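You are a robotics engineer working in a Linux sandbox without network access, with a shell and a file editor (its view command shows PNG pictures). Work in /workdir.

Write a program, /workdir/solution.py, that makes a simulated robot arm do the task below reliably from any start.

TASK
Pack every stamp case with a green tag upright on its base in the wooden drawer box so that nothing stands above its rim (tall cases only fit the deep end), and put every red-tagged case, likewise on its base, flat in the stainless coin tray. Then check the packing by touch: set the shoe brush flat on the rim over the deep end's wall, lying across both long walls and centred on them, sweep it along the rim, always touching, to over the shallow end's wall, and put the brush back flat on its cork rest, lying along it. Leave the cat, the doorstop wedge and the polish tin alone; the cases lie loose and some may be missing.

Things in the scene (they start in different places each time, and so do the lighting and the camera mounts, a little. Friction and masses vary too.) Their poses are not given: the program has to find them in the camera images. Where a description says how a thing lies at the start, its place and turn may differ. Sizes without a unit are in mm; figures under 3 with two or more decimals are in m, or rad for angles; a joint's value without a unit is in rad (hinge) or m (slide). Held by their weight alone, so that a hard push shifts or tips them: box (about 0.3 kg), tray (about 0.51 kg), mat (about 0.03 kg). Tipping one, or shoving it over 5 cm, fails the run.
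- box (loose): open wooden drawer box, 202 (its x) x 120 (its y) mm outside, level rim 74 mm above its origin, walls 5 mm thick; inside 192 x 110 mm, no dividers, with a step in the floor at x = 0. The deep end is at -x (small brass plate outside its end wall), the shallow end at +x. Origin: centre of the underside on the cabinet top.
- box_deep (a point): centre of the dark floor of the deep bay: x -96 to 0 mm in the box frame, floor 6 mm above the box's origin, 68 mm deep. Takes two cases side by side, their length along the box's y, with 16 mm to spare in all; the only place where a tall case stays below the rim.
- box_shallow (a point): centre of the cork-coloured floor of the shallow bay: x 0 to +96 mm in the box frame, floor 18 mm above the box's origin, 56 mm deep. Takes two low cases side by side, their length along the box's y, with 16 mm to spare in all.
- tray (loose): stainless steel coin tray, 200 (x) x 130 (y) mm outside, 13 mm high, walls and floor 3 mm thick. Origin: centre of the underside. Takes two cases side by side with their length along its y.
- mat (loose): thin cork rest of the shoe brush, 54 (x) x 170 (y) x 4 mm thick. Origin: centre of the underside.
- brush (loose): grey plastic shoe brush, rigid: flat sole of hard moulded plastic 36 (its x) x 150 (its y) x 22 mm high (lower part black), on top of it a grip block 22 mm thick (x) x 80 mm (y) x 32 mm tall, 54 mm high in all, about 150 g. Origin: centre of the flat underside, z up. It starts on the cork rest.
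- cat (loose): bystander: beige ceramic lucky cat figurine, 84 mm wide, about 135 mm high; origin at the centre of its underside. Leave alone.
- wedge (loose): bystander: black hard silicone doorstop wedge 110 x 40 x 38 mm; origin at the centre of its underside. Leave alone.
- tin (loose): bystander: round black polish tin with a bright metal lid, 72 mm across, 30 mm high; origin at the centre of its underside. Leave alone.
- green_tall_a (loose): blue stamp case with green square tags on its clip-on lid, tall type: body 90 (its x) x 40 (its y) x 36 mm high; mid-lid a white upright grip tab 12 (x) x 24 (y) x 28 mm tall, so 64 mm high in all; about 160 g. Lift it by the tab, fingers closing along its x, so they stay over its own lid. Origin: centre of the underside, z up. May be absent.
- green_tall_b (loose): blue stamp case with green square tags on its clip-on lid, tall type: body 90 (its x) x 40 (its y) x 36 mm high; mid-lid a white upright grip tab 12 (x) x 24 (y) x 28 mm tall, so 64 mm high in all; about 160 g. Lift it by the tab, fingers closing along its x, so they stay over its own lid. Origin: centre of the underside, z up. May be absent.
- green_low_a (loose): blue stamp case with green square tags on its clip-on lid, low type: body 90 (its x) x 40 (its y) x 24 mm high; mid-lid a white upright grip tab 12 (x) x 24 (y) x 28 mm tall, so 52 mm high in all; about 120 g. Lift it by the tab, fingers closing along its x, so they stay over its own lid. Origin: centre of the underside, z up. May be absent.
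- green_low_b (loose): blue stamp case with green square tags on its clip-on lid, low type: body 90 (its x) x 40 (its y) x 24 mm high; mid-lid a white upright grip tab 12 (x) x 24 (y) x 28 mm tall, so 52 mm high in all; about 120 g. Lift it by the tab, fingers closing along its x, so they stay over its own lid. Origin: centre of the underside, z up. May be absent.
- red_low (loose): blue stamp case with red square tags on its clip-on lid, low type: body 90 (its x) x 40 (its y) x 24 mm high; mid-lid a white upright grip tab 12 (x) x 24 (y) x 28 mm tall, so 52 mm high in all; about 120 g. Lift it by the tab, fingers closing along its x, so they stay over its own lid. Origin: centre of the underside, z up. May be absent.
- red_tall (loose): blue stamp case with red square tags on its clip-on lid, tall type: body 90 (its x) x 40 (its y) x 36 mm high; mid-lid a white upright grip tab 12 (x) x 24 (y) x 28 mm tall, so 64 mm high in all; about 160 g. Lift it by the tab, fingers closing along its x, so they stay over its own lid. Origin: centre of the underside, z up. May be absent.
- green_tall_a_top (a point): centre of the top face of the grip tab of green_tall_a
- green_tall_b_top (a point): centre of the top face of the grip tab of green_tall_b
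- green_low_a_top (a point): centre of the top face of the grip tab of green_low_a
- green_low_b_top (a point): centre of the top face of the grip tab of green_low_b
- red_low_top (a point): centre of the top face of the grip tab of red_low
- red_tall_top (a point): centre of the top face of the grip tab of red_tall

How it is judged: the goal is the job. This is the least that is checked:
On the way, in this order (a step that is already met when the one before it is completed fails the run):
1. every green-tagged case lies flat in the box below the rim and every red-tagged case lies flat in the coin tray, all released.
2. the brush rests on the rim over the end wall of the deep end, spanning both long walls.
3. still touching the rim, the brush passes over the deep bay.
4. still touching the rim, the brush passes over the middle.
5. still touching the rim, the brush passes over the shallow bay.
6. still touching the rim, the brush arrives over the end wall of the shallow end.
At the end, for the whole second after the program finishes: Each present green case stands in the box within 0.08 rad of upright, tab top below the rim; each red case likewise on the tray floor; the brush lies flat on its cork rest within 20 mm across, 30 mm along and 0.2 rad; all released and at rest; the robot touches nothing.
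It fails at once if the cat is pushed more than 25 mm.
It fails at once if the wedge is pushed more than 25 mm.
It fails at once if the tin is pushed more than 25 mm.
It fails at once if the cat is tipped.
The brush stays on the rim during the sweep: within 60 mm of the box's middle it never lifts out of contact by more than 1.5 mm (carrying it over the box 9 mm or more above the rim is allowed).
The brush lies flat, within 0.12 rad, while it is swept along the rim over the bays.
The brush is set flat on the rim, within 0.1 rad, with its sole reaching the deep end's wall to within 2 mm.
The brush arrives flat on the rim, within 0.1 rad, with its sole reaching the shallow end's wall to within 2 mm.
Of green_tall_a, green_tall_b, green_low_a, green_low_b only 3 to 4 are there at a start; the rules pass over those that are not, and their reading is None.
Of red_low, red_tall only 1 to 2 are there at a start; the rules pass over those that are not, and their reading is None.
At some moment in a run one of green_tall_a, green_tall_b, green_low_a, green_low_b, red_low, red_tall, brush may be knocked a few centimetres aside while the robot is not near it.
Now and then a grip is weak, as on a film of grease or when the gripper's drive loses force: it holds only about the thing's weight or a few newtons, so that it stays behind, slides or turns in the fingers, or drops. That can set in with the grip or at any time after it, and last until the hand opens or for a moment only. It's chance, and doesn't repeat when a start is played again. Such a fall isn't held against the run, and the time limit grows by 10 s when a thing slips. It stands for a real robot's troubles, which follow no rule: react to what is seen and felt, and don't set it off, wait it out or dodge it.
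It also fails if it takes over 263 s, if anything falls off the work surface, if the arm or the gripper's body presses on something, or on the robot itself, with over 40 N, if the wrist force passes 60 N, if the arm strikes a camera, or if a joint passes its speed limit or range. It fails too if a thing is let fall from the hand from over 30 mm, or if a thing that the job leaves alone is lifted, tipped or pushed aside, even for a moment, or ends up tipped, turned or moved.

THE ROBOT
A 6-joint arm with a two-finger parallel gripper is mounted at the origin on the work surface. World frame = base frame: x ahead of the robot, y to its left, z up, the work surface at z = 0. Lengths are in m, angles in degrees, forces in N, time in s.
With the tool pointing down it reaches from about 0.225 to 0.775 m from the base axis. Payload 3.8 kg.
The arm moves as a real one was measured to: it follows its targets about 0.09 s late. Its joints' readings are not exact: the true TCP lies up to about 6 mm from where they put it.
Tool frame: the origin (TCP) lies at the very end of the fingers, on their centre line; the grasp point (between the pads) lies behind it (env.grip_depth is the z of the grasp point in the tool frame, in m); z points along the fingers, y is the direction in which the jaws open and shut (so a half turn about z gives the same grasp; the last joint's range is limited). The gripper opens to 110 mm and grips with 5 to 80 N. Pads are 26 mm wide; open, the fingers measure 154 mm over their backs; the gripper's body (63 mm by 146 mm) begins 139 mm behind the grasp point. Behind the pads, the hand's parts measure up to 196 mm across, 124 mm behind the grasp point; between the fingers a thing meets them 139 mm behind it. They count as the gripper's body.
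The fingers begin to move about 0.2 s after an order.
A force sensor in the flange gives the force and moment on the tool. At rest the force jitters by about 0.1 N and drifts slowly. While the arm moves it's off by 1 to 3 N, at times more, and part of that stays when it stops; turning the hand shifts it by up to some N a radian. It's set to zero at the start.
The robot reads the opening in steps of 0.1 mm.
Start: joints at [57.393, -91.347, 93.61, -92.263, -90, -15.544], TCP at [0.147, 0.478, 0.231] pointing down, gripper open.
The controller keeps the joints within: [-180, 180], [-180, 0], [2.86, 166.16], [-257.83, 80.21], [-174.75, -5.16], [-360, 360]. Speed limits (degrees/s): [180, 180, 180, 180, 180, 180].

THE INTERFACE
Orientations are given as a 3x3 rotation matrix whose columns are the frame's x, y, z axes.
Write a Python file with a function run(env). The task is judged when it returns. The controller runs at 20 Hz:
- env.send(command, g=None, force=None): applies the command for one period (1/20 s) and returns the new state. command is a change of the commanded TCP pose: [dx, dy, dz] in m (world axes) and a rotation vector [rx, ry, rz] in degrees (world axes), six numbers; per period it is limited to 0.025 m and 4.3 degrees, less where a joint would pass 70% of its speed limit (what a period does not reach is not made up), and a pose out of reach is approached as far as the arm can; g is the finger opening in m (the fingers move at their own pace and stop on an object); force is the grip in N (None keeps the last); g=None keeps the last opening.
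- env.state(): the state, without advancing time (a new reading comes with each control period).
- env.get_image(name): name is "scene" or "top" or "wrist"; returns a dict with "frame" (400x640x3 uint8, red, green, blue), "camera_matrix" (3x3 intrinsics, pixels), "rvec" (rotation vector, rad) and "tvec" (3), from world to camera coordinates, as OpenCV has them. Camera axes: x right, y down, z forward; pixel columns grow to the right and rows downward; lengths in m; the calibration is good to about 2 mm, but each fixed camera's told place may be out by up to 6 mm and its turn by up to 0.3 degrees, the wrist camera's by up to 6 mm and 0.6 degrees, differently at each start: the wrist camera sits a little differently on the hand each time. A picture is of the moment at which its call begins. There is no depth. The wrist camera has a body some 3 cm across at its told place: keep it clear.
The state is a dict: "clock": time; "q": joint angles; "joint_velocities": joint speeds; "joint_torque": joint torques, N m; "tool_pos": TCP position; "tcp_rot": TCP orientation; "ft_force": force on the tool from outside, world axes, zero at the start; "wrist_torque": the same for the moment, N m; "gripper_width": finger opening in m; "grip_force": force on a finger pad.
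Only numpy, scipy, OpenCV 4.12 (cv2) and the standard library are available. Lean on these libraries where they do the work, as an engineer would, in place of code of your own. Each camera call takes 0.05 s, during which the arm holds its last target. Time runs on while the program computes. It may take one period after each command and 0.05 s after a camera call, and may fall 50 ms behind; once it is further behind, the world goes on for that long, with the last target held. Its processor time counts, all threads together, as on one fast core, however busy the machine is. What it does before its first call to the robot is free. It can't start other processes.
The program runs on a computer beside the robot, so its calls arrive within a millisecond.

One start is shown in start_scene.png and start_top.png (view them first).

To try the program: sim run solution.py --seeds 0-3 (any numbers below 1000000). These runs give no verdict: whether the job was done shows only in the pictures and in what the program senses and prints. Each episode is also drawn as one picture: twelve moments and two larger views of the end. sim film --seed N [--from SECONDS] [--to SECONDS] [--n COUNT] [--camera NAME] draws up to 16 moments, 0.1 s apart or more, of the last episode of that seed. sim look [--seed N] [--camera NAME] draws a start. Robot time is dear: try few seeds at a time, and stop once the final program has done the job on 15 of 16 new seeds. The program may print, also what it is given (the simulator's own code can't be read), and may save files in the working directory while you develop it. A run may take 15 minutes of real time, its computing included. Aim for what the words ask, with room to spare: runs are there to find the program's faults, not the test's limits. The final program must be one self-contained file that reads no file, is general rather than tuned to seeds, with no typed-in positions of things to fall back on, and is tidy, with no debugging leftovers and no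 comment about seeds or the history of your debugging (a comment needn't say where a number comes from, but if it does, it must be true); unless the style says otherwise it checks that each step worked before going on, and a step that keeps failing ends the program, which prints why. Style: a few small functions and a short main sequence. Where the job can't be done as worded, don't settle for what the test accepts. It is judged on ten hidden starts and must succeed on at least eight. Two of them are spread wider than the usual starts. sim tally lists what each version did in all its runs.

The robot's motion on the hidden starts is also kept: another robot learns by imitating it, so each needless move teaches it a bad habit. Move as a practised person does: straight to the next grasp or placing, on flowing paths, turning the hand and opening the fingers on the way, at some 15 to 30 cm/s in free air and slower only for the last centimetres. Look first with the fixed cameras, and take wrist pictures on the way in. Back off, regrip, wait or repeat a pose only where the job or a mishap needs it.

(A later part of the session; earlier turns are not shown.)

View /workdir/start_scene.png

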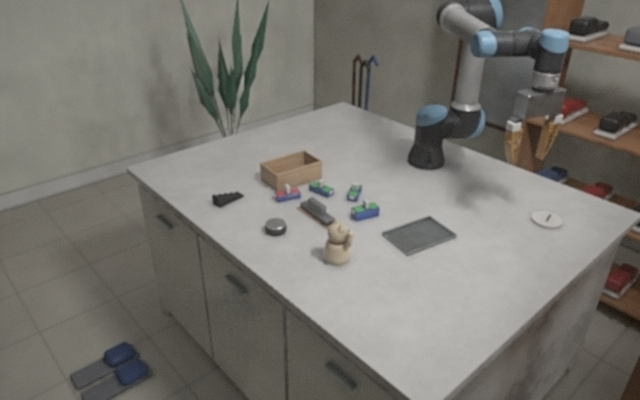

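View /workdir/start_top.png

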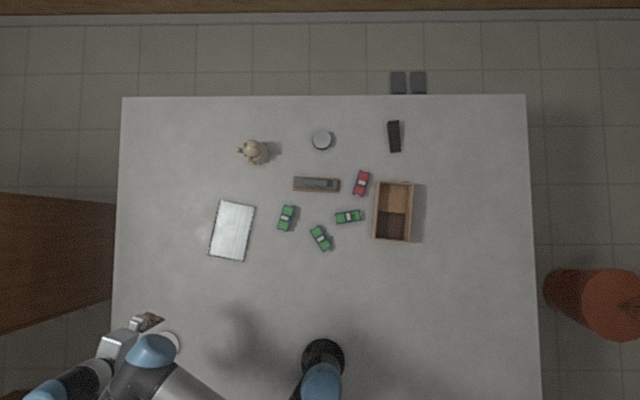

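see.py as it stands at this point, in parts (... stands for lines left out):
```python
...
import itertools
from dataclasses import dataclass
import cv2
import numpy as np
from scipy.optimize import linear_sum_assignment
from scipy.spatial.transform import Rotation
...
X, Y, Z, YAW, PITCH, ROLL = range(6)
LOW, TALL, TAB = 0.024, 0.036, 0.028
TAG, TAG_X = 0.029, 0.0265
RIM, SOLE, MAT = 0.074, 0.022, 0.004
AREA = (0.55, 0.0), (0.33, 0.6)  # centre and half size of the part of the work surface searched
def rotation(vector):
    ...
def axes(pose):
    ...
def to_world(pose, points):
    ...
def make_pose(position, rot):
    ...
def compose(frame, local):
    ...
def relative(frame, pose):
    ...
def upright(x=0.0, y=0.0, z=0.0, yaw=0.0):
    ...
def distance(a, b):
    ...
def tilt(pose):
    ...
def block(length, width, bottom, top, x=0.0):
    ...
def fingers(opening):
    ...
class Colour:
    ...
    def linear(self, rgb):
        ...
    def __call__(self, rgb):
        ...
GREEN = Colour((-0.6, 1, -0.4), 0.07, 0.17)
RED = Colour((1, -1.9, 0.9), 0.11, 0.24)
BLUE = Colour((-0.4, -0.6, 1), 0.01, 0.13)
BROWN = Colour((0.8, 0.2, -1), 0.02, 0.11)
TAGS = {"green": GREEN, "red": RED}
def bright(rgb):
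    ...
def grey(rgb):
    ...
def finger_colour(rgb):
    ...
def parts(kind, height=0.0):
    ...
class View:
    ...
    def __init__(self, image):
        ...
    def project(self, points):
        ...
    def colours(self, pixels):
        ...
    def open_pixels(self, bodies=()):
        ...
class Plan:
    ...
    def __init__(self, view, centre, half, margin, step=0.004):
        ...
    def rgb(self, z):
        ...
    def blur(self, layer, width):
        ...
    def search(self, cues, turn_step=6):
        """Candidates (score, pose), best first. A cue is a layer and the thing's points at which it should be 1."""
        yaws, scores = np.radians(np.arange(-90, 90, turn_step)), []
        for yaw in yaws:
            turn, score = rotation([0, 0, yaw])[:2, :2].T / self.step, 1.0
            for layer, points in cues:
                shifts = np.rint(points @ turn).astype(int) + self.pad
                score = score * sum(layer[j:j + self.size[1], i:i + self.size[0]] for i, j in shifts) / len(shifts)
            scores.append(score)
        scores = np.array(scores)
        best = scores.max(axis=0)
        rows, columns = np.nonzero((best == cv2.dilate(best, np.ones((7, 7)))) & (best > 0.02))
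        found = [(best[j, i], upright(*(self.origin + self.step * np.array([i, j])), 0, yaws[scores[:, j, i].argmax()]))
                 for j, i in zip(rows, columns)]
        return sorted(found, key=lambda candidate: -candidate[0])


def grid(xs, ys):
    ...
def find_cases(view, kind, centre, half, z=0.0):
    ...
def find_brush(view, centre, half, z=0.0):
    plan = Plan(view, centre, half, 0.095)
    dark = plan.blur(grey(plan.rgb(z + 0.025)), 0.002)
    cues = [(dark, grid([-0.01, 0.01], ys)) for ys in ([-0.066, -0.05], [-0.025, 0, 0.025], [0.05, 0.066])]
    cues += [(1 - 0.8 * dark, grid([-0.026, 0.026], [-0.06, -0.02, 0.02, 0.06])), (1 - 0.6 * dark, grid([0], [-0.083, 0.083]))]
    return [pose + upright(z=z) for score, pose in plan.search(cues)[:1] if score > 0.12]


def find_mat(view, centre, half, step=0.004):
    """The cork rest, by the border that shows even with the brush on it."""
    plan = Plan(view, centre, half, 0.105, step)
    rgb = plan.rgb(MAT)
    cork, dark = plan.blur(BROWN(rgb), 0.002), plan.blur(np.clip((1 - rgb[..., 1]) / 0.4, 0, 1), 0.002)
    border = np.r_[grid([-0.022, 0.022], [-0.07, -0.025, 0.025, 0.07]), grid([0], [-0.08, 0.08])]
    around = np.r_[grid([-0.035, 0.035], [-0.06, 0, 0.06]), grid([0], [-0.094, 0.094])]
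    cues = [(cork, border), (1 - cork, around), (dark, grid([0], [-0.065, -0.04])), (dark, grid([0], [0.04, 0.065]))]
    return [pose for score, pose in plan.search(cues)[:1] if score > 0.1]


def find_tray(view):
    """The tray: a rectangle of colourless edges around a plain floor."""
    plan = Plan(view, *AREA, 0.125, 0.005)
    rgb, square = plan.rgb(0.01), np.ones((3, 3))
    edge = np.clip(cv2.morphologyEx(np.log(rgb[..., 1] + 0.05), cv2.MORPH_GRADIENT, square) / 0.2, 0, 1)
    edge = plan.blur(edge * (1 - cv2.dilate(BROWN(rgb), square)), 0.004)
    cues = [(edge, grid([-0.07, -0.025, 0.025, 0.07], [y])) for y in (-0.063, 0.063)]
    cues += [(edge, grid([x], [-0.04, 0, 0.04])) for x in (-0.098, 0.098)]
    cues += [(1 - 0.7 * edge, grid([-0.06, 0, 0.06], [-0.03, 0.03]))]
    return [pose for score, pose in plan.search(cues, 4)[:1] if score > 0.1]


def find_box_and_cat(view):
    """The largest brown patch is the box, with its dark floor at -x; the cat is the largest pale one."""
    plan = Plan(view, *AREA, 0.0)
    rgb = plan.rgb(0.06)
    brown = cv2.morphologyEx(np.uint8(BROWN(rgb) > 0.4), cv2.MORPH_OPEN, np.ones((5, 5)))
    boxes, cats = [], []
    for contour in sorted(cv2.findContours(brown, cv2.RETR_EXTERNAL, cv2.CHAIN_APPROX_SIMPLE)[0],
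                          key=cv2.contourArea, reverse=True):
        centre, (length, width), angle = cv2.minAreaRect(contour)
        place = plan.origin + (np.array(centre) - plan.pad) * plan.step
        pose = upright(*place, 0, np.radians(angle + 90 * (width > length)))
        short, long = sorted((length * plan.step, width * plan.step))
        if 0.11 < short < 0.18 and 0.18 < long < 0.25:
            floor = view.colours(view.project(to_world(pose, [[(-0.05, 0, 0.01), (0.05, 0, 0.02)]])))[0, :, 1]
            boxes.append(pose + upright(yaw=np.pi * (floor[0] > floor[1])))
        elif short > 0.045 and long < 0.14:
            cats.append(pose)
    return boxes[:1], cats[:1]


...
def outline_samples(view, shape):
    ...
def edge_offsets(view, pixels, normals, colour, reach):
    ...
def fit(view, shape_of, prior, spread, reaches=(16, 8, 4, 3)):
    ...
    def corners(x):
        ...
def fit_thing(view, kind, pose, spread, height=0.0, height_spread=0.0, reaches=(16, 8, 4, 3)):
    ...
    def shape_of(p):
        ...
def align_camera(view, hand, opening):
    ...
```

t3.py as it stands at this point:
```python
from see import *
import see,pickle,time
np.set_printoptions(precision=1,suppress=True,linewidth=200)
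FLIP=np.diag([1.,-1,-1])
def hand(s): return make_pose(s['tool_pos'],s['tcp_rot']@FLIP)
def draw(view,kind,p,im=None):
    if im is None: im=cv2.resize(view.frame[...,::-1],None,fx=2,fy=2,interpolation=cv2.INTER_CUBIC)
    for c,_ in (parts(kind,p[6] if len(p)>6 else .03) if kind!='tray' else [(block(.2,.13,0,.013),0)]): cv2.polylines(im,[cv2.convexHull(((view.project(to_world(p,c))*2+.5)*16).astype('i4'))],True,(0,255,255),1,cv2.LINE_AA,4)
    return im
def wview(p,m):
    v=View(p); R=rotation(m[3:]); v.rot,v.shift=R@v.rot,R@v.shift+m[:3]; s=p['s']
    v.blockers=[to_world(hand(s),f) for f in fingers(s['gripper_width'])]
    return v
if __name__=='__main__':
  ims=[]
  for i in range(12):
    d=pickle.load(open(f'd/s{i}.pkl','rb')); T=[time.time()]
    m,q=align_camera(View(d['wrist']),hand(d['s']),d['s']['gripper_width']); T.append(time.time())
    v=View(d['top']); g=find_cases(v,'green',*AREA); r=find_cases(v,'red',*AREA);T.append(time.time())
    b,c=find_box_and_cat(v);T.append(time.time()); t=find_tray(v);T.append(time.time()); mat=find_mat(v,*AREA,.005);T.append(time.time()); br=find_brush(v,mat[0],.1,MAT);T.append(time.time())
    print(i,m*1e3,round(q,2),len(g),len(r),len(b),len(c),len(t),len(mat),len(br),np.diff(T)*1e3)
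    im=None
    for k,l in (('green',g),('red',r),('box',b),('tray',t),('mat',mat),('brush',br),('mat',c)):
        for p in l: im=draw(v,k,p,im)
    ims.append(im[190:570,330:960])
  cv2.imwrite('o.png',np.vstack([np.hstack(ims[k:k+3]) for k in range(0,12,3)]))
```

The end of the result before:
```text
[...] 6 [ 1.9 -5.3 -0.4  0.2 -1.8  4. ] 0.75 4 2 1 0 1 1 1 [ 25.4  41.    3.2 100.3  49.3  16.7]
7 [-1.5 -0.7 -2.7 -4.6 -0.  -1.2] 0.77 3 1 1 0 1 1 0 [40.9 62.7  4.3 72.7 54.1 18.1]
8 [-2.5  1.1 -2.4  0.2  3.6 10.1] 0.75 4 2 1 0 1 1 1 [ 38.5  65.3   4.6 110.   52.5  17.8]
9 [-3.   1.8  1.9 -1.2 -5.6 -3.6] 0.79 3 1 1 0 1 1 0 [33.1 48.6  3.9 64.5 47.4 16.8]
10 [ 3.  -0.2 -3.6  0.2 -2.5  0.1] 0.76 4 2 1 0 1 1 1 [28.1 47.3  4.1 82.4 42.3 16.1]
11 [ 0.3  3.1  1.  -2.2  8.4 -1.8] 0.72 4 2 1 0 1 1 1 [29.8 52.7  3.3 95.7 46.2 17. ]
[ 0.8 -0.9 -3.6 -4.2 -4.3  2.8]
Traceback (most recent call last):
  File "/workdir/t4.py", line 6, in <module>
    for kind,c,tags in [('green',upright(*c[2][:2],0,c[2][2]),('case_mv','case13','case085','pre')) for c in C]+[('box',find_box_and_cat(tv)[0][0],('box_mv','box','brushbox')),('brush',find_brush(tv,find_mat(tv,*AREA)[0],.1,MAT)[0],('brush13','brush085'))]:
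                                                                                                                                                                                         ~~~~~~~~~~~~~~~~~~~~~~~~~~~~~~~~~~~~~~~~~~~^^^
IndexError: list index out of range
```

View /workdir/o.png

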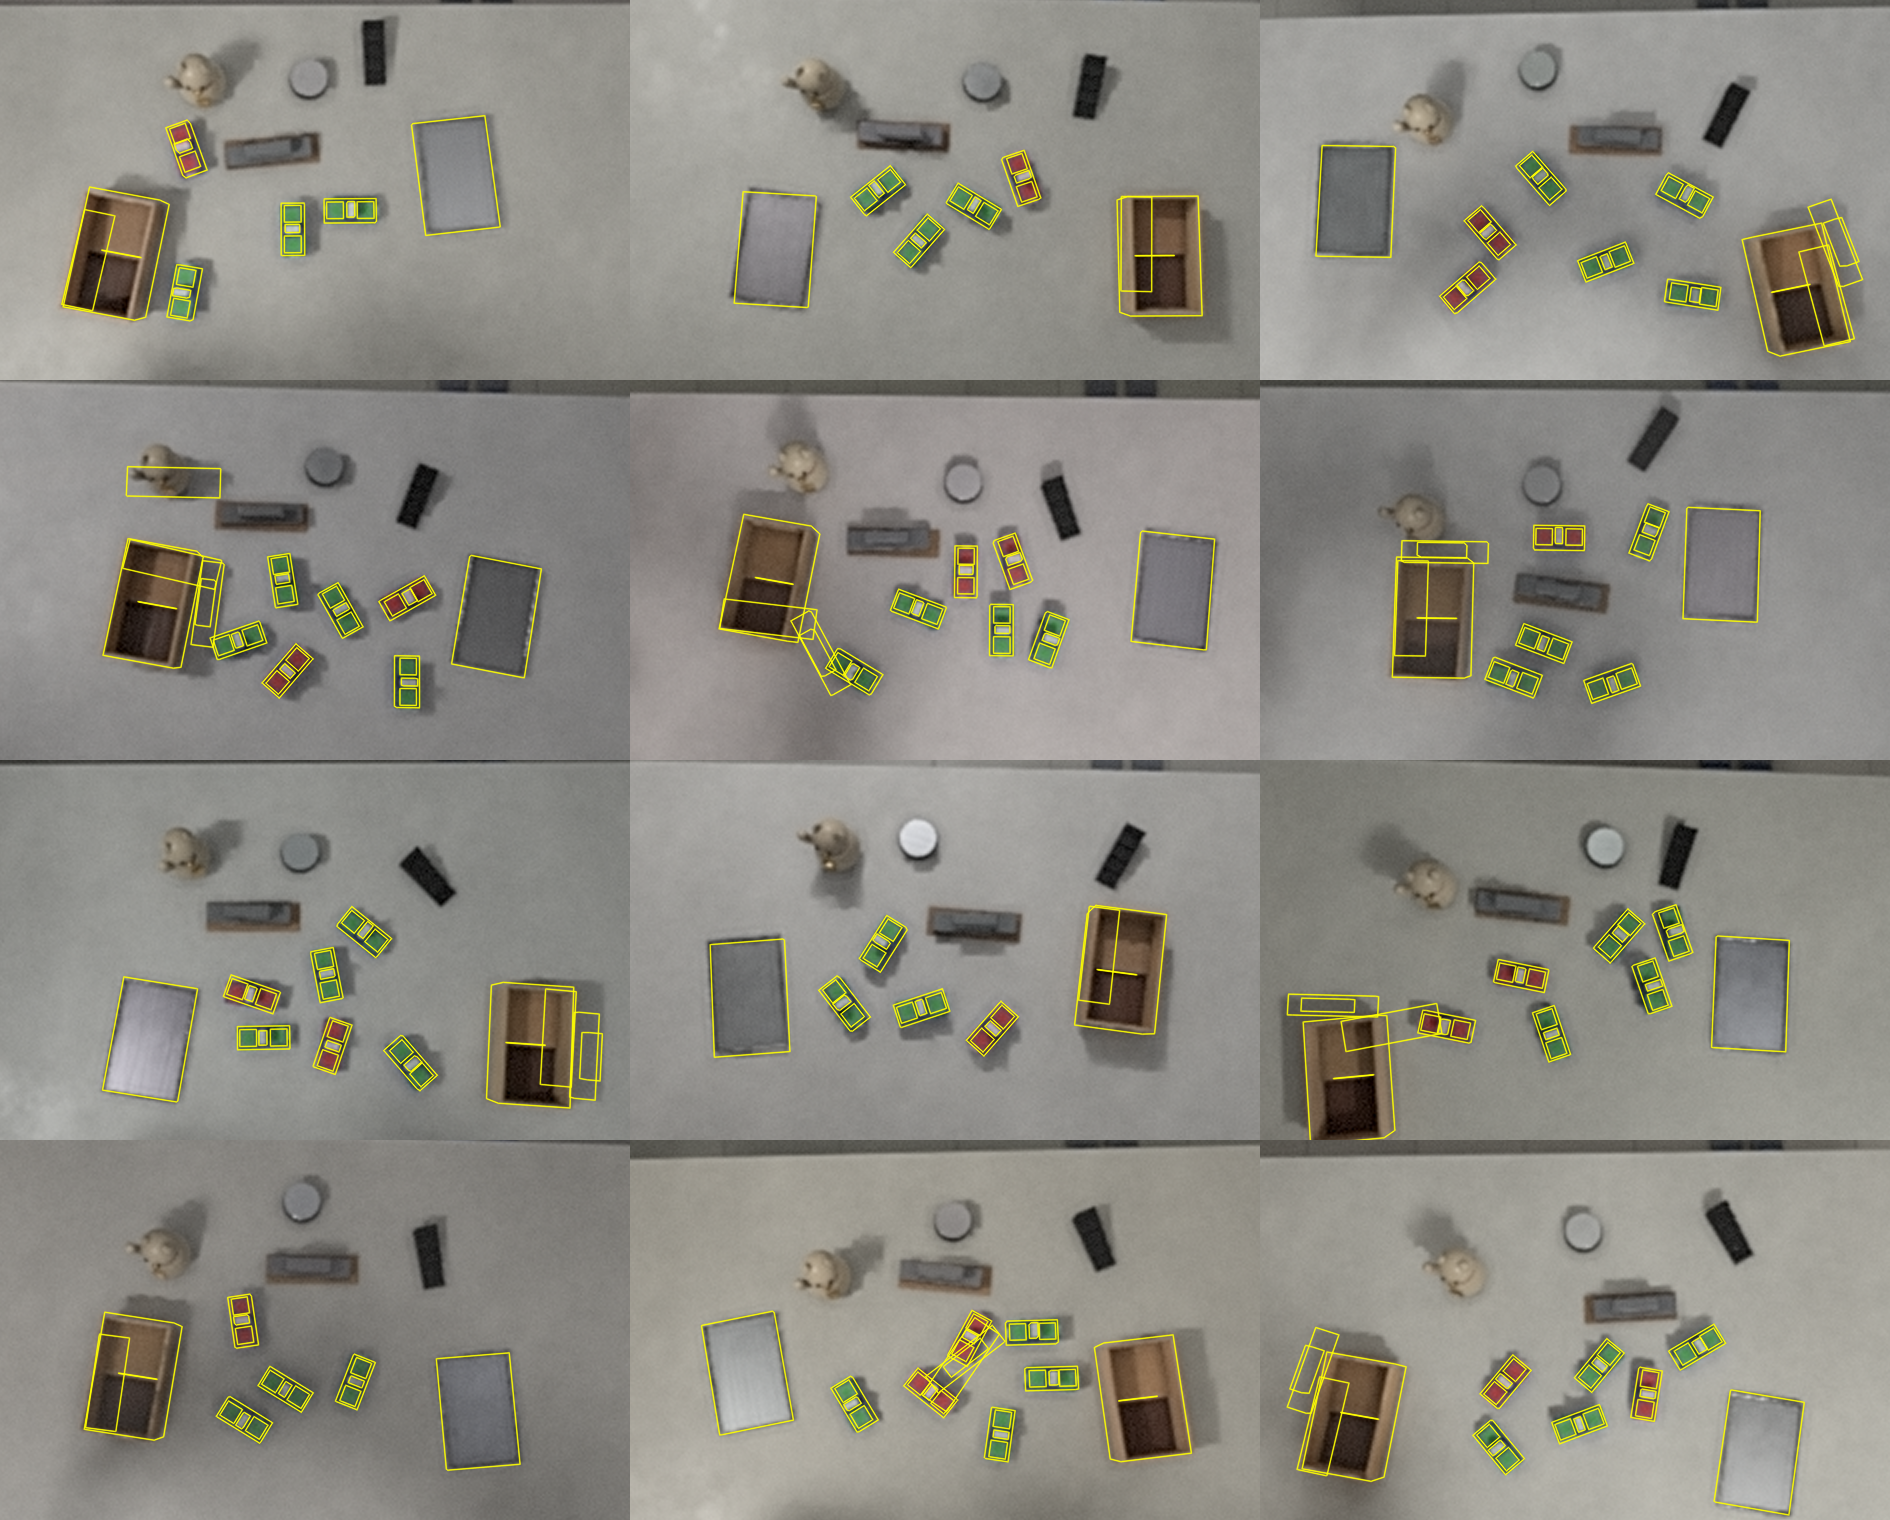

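```bash
cd /workdir; python3 - <<'E'
import re
s=open('see.py').read()
a=s.index('def find_mat');b=s.index('def find_tray')
s=s[:a]+'''def find_mat(view, centre, half):
    """The cork rest, by the border that shows even with the brush on it."""
    plan = Plan(view, centre, half, 0.11, 0.005)
    rgb = plan.rgb(MAT)
    cork = plan.blur(BEIGE(rgb) * (1 - RED(rgb)) * (1 - GREEN(rgb)), 0.003)
    dark = plan.blur(np.clip((0.95 - rgb[..., 1]) / 0.35, 0, 1), 0.002)
    cues = [(cork, np.r_[grid([-0.022, 0.022], [-0.07, -0.025, 0.025, 0.07]), grid([0], [-0.08, 0.08])])]
    cues += [(dark, grid([-0.017, 0.017], ys)) for ys in ([-0.075, -0.05], [0], [0.05, 0.075])]
    cues += [(np.clip(1 - cork - 0.5 * dark, 0, 1), grid([x], [-0.06, 0, 0.06])) for x in (-0.04, 0.04)]
    cues += [(1 - 0.5 * dark, grid([0], [-0.097, 0.097]))]
    return [pose for score, pose in plan.search(cues)[:1] if score > 0.03]


'''+s[b:]
s=s.replace('TAGS = {','BEIGE = Colour((0.8, 0.2, -1), 0.01, 0.06)\nTAGS = {')
s=s.replace('np.uint8(BROWN(rgb) > 0.4), cv2.MORPH_OPEN, np.ones((5, 5)))','np.uint8(BEIGE(rgb) > 0.6), cv2.MORPH_OPEN, np.ones((7, 7)))')
s=s.replace('0.11 < short < 0.18 and 0.18 < long < 0.25','0.11 < short < 0.18 and 0.18 < long < 0.25').replace("elif short > 0.045 and long < 0.14","elif short > 0.055 and long < 0.14")
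s=s.replace("        found = [(best","        global LAST; LAST=np.sort(best[rows,columns])[::-1][:7]\n        found = [(best")
open('see.py','w').write(s)
s=open('t3.py').read()
s=s.replace("mat=find_mat(v,*AREA,.005);","l0=see.LAST[:2]*100;mat=find_mat(v,*AREA);l1=see.LAST[:2]*100;").replace("np.diff(T)*1e3","l0,l1,see.LAST[:2]*100")
open('t3.py','w').write(s)
E
python3 t3.py; python3 t4.py
```

View /workdir/o.png

```text
0 [ 2.5  2.2 -2.4 -3.9 -6.7 -7.7] 0.76 3 1 1 0 1 1 1 [72.7 29.9] [37.8  9. ] [46.2 31.8]
1 [ 0.4 -1.  -3.5 -4.7 -3.2  0.9] 0.8 3 1 1 1 1 1 1 [75. 26.] [27.1 15.3] [34.7 33.7]
2 [-4.   0.9 -2.1 -5.6 -2.  -5.7] 0.8 4 2 1 1 1 1 1 [72.9 16.9] [31.5  5.5] [63.3 17.6]
3 [0.  3.5 0.6 0.5 5.1 7.7] 0.77 4 2 1 1 1 1 1 [75.2 34.7] [56.  10.4] [68.1 25.2]
4 [ 0.7 -3.4  2.5 -2.3 -4.3 -7.1] 0.7 4 2 1 1 1 1 1 [75.6 24.6] [31.5 14.3] [50.5 16.7]
5 [ 2.   0.6 -5.9 -1.5 -3.  -6.5] 0.76 4 1 1 1 1 1 1 [62.9 26.1] [22.3  7.7] [45.2 25. ]
6 [ 1.9 -5.3 -0.4  0.2 -1.8  4. ] 0.75 4 2 1 1 1 1 1 [73.6 21.7] [52.1  7.6] [88.8 12.3]
7 [-1.5 -0.7 -2.7 -4.6 -0.  -1.2] 0.77 3 1 1 1 1 1 1 [64.5 28.7] [33.6  8.1] [57.7 14.3]
8 [-2.5  1.1 -2.4  0.2  3.6 10.1] 0.75 4 2 1 1 1 1 1 [79.1 26.5] [35.6  6.8] [43.4 14.4]
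9 [-3.   1.8  1.9 -1.2 -5.6 -3.6] 0.79 3 1 1 0 1 1 1 [67.3 20.4] [35.7  5.4] [51.9 32.5]
10 [ 3.  -0.2 -3.6  0.2 -2.5  0.1] 0.76 4 2 1 0 1 1 1 [80.8 32.6] [40.7 11.8] [60.2 18.7]
11 [ 0.3  3.1  1.  -2.2  8.4 -1.8] 0.72 4 2 1 1 1 1 1 [77.7 30.7] [35.5  4.1] [52.6 24.7]
[ 0.8 -0.9 -3.6 -4.2 -4.3  2.8]
green [ 560.   -40.     0.  1178.1    0.     0. ]
   case_mv  [299. 230.] [ 563.4  -35.5    1.8 1136.3   35.9] lid 37.6 [0.8 0.5 3.7 6.2 1.9] 0.95 0.004 0.019 [ 568.   -32.     0.  1221.7]
   case_mv  [319. 202.] [ 564.2  -35.8   24.2 1130.4    9.7] lid 33.9 [0.4 0.2 2.3 5.2 2.2] 0.85 0.006 0.018 [ 563.4  -35.5    0.  1221.7]
   case13   [321. 199.] [ 564.1  -35.8   22.1 1130.1   12.2] lid 34.3 [0.3 0.2 2.5 5.6 2.4] 0.83 0.005 0.019 [ 564.2  -35.8    0.  1047.2]
   case085  [322. 210.] [ 563.5  -35.4   31.2 1130.6    3. ] lid 34.2 [0.3 0.1 1.8 5.1 1.7] 0.89 0.005 0.019 [ 560.1  -31.8    0.  1221.7]
   case_mv  [257. 229.] [ 563.9  -33.9    2.6 1134.5   32.1] lid 34.6 [0.4 0.2 1.5 4.1 1.1] 0.88 0.004 0.02 [ 567.5  -27.4    0.  1047.2]
   case_mv  [220. 207.] [ 563.9  -33.3    2.2 1132.1   33.6] lid 35.8 [0.7 0.4 2.6 5.2 1.3] 0.85 0.004 0.019 [ 563.9  -37.9    0.  1221.7]
   case_mv  [198. 177.] [ 564.1  -33.     2.1 1128.2   32.8] lid 35.0 [0.4 0.2 1.4 3.7 1.1] 0.86 0.004 0.017 [ 567.9  -33.3    0.  1047.2]
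   case13   [193. 165.] [ 564.2  -33.     1.9 1128.1   33. ] lid 34.9 [0.4 0.2 1.5 3.9 1.1] 0.85 0.004 0.017 [ 568.1  -33.     0.  1047.2]
   case085  [175. 172.] [ 564.3  -33.     1.9 1130.9   32.6] lid 34.5 [0.3 0.1 1.  3.  0.8] 0.85 0.004 0.019 [ 568.2  -37.     0.  1047.2]
   pre      [155. 155.] [ 564.   -32.9    1.8 1130.6   33.3] lid 35.1 [0.2 0.1 0.7 2.3 0.6] 0.84 0.006 0.025 [ 568.3  -37.     0.  1047.2]
green [ 495.    55.     0.  2487.1    0.     0. ]
   case_mv  [316. 252.] [ 499.6   58.9   11.1 2561.8    9.6] lid 20.7 [0.6 0.5 3.  4.6 1.8] 0.99 0.006 0.02 [ 499.    63.     0.  -698.1]
   case_mv  [336. 179.] [ 498.    59.8   -1.3 2559.3   24.7] lid 23.3 [0.3 0.1 4.6 4.2 4.4] 1.0 0.005 0.021 [ 495.6   58.9    0.  -698.1]
   case_mv  [367. 120.] [ 497.4   60.3    7.8 2560.2   16.8] lid 24.5 [0.1 0.2 3.1 3.8 3.1] 0.94 0.006 0.021 [ 498.    59.8    0.  -698.1]
   case_mv  [393.  89.] [ 497.2   60.2   11.8 2562.9   12. ] lid 23.8 [0.1 0.3 2.2 3.7 2.2] 0.94 0.006 0.021 [ 497.4   60.3    0.  -698.1]
   case13   [396.  85.] [ 497.2   60.3   12.8 2559.7   10.5] lid 23.4 [0.1 0.3 2.1 3.4 2. ] 0.94 0.004 0.02 [ 497.2   60.2    0.  -698.1]
   case085  [409.  81.] [ 497.1   60.3   13.7 2564.3    9.2] lid 22.9 [0.1 0.3 1.8 3.  1.8] 0.89 0.006 0.024 [ 497.2   60.3    0.  -698.1]
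   case_mv  [387. 182.] [ 497.6   61.3   12.9 2559.    11.2] lid 24.1 [0.2 0.3 1.8 4.2 1.7] 0.95 0.005 0.025 [ 497.1   60.3    0.  -698.1]
   case_mv  [353. 205.] [ 497.6   62.    13.2 2562.9   11.2] lid 24.4 [0.2 0.4 2.  4.5 1.8] 0.98 0.005 0.023 [ 497.6   61.3    0.  -698.1]
   case_mv  [326. 206.] [ 497.6   62.5   12.4 2570.    10.3] lid 22.7 [0.2 0.4 2.4 6.1 2.1] 0.92 0.005 0.023 [ 497.6   62.     0.  -698.1]
   case13   [318. 204.] [ 497.8   62.7   15.7 2561.4    7.9] lid 23.6 [0.2 0.4 2.3 5.1 2. ] 0.96 0.004 0.022 [ 497.6   62.5    0.  -698.1]
   case085  [319. 217.] [ 497.4   62.2    9.7 2563.2   14. ] lid 23.7 [0.2 0.3 2.1 4.9 2. ] 0.75 0.004 0.018 [ 493.8   58.7    0.  -523.6]
   pre      [315. 227.] [ 497.2   62.4    8.2 2563.7   15.1] lid 23.2 [0.1 0.2 1.2 3.3 1.2] 0.89 0.004 0.021 [ 497.4   58.2    0.  -872.7]
box [ 480.  -362.     0.  6283.2    0.     0. ]
   box_mv   [117. 114.] [ 486.2 -360.     4.  6327.2   30. ] lid 34.0 [0.2 0.4 0.7 2.1 8. ] 1.0 0.0 0.018 
   box_mv   [169. 181.] [ 485.6 -360.     4.3 6326.2   30. ] lid 34.3 [0.2 0.3 0.7 1.6 8. ] 0.99 0.0 0.015 
   box_mv   [225. 219.] [ 485.8 -361.2    1.8 6326.    30. ] lid 31.8 [0.3 0.4 1.2 1.9 8. ] 1.0 0.0 0.015 
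   box_mv   [272. 240.] [ 485.6 -360.9    2.5 6323.    30. ] lid 32.5 [0.3 0.3 1.  2.8 8. ] 0.98 0.0 0.015 
   box_mv   [308. 249.] [ 485.6 -360.9    2.5 6323.3   30. ] lid 32.5 [0.3 0.3 1.1 3.8 8. ] 0.96 0.0 0.017 
   box      [325. 251.] [ 485.4 -360.7    2.7 6326.2   30. ] lid 32.7 [0.4 0.3 1.4 3.7 8. ] 1.0 0.0 0.016 
   brushbox [376. 185.] [ 483.4 -362.2    3.4 6328.    30. ] lid 33.4 [0.2 0.2 0.6 1.6 8. ] 0.99 0.0 0.019 
brush [ 697.   153.     4.  -418.9    0.     0. ]
   brush13  [347. 113.] [688.2  99.4   3.8 -28.6  30. ] lid 33.8 [0.2 0.2 1.  3.1 8. ] 0.94 0.009 0.016 [689.  93.   4.   0.]
   brush085 [339. 184.] [688.2  99.4   4.2 -28.1  30. ] lid 34.2 [0.1 0.2 0.8 2.6 8. ] 0.87 0.008 0.019 [688.2  91.4   4.    0. ]
grip [   4.    -0.2  -42.7 1516.7    0.2   -0.1]
   held0    [   6.2   -0.1  -42.7 1571.6    0.4  -81.9] [ 0.2  0.3  0.9  3.9  9.7 10.5  0. ] 0.97
   held     [  10.2   -0.   -41.2 1571.2   -0.1 -248.4] [ 0.3  0.3  0.9  4.   9.8 10.6  0. ] 0.88
   box_mv   [  10.4    0.   -41.3 1570.6    0.2 -255.7] [ 0.3  0.3  0.9  4.   9.8 10.8  0. ] 0.9
   box_mv   [  10.2    0.   -41.3 1570.1    0.3 -250.6] [ 0.4  0.2  0.9  4.1  9.8 11.3  0. ] 0.89
   box_mv   [  10.4    0.   -41.3 1570.4    0.2 -256.9] [ 0.4  0.2  0.9  4.4  9.8 13.4  0. ] 0.82
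   box_mv   [   4.6    0.   -43.1 1572.2   -0.3  -22.8] [ 0.4  0.2  0.9  4.1  9.6 10.6  0. ] 0.9
   box_mv   [   4.8    0.   -43.  1572.6    0.2  -30.3] [ 0.4  0.2  0.8  3.8  9.6 10.1  0. ] 0.98
   box      [   4.9    0.2  -42.9 1573.    -0.9  -35.4] [0.4 0.2 0.8 3.8 9.6 9.9 0. ] 0.99
   tray     [   6.6    0.1  -43.2 1570.6    0.   -91.4] [ 0.4  0.2  0.9  4.4  9.9 13.4  0. ] 0.79
   placed   [   5.5    0.2  -43.1 1574.1   -0.9  -50.7] [ 0.4  0.2  0.8  3.8  9.6 10.2  0. ] 0.96
   open     [   6.2    0.6  -39.9 1571.3   -0.5  -60.3] [ 0.4  0.2  0.9  4.   9.5 10.4  0. ] 0.87
[-3.7  1.5 -2.1 -2.8 -3.2 -4.3]
green [ 415.  -205.     0.  1570.8    0.     0. ]
   case_mv  [564. 207.] [ 420.8 -216.4   -1.4 1479.6   24.6] lid 23.2 [0.2 1.6 2.6 4.8 1. ] 0.94 0.003 0.017 [ 419.  -217.     0.  1396.3]
   case_mv  [497. 176.] [ 419.8 -216.3   -1.8 1480.8   23.3] lid 21.5 [0.1 0.9 2.4 4.1 1.2] 0.96 0.004 0.018 [ 420.8 -212.4    0.  1396.3]
   case_mv  [419. 171.] [ 419.1 -215.1    1.2 1482.1   20.5] lid 21.6 [0.2 0.6 3.4 4.  2.5] 0.95 0.004 0.019 [ 419.8 -212.3    0.  1396.3]
   case_mv  [358. 182.] [ 418.9 -213.7    2.7 1478.7   21.2] lid 24.0 [0.3 0.3 3.  4.1 2.9] 0.93 0.003 0.017 [ 419.1 -211.1    0.  1396.3]
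   case_mv  [325. 192.] [ 418.8 -213.7    3.5 1478.1   20.4] lid 23.9 [0.3 0.1 2.3 4.4 2.3] 1.0 0.003 0.017 [ 418.9 -213.7    0.  1396.3]
   case13   [320. 194.] [ 418.7 -213.7    3.1 1475.9   20.6] lid 23.7 [0.3 0.1 2.2 4.4 2.2] 1.0 0.004 0.017 [ 418.8 -213.7    0.  1396.3]
   case085  [321. 205.] [ 418.8 -213.7    4.9 1480.6   16.4] lid 21.3 [0.3 0.1 1.7 3.9 1.6] 0.92 0.003 0.018 [  422.7  -213.7     0.  -1570.8]
   case_mv  [520. 234.] [ 417.2 -214.    -1.1 1480.6   22.3] lid 21.3 [0.8 0.5 1.5 3.7 0.7] 0.94 0.003 0.018 [  422.8  -209.7     0.  -1570.8]
green [630.   60.    0.  654.5   0.    0. ]
   case_mv  [121. 167.] [633.7  54.9  -0.  652.4  21.5] lid 21.4 [0.3 0.7 1.9 3.5 1.1] 0.93 0.003 0.017 [634.   52.    0.  698.1]
   case_mv  [230. 197.] [633.4  54.4   3.7 651.4  18. ] lid 21.7 [0.2 0.5 2.1 4.7 1.8] 0.98 0.003 0.017 [633.7  50.9   0.  698.1]
   case_mv  [299. 194.] [633.3  53.8   8.  651.9  16.8] lid 24.8 [0.2 0.3 2.5 5.  2.4] 0.94 0.003 0.018 [633.4  54.4   0.  698.1]
   case13   [312. 191.] [633.5  53.7   5.7 650.5  19. ] lid 24.7 [0.2 0.3 2.4 4.4 2.3] 0.96 0.004 0.017 [633.3  53.8   0.  698.1]
   case085  [312. 201.] [633.6  53.7   5.7 653.7  16.7] lid 22.5 [0.2 0.2 1.9 4.3 1.9] 0.84 0.003 0.018 [633.5  53.7   0.  698.1]
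   pre      [317. 225.] [633.6  53.5   6.3 651.5  17. ] lid 23.3 [0.2 0.2 1.2 3.  1.1] 0.91 0.004 0.021 [633.6  49.7   0.  872.7]
box [ 423.2 -377.5    0.   165.1    0.     0. ]
   box_mv   [533. 197.] [ 428.4 -392.     1.8  183.3   30. ] lid 31.8 [0.3 0.5 0.8 1.7 8. ] 1.0 0.0 0.017 
   box_mv   [485. 197.] [ 428.3 -392.1    2.   182.9   30. ] lid 32.0 [0.3 0.4 0.7 1.5 8. ] 0.98 0.0 0.016 
   box_mv   [430. 194.] [ 428.3 -391.9    2.4  182.8   30. ] lid 32.4 [0.2 0.3 0.7 1.7 8. ] 1.0 0.0 0.016 
   box_mv   [384. 180.] [ 427.9 -391.8    2.5  185.2   30. ] lid 32.5 [0.1 0.2 0.8 1.6 8. ] 1.0 0.0 0.015 
   box_mv   [349. 163.] [ 427.8 -392.     2.5  185.5   30. ] lid 32.5 [0.1 0.1 0.8 1.6 8. ] 1.0 0.0 0.015 
   box_mv   [328. 148.] [ 427.6 -392.1    2.2  184.9   30. ] lid 32.2 [0.2 0.1 0.9 1.9 8. ] 0.99 0.0 0.015 
   box      [319. 140.] [ 427.5 -392.2    2.   185.1   30. ] lid 32.0 [0.3 0.1 1.1 1.9 8. ] 1.0 0.0 0.017 
   brushbox [255. 189.] [ 428.8 -389.8    2.2  184.    30. ] lid 32.2 [0.1 0.3 0.6 1.7 8. ] 0.99 0.0 0.017 
brush [ 699.   -83.     4.  -104.7    0.     0. ]
grip [    0.6     5.    -42.6 -1573.8    -0.2    -0.2]
   held0    [   2.2    0.   -42.5 1571.2   -1.3  -58.5] [0.2 0.3 0.8 3.7 9.3 9.8 0. ] 0.96
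   held     [   6.9    0.   -41.8 1569.4   -0.1 -244.1] [ 0.3  0.4  0.9  4.3  9.7 13.   0. ] 0.83
   box_mv   [   5.6   -0.   -42.1 1569.2   -0.4 -188.8] [ 0.4  0.3  0.8  4.3  9.7 16.6  0. ] 0.76
   box_mv   [   4.7   -0.   -42.2 1569.4   -0.5 -155.1] [ 0.4  0.2  0.8  4.4  9.6 12.3  0. ] 0.77
   box_mv   [   2.2    0.   -42.3 1571.4   -1.1  -61.8] [0.3 0.2 0.8 3.7 9.4 9.7 0. ] 0.94
   box_mv   [   2.5    0.1  -42.8 1569.6   -1.2  -66. ] [ 0.4  0.2  0.8  3.8  9.4 10.2  0. ] 0.95
   box_mv   [   3.    -0.   -42.4 1568.8   -1.1  -89. ] [ 0.4  0.2  0.8  3.8  9.4 10.5  0. ] 0.93
   box_mv   [   1.9    0.   -42.6 1569.2   -1.1  -46.6] [0.3 0.2 0.8 3.7 9.4 9.7 0. ] 0.95
   box      [   1.8    0.   -42.5 1568.6   -2.2  -46.9] [0.3 0.2 0.8 3.6 9.3 9.6 0. ] 0.96
   tray     [   2.4   -0.   -42.5 1568.3   -0.7  -63.9] [ 0.4  0.2  0.8  3.8  9.4 10.2  0. ] 0.94
   placed   [   2.6   -0.1  -42.5 1570.4   -0.3  -71.6] [ 0.3  0.2  0.8  3.9  9.3 10.3  0. ] 0.92
   open     [   1.4   -0.5  -40.  1571.2    1.7  -67.1] [ 0.3  0.2  0.7  4.   9.  10.4  0. ] 0.91
```

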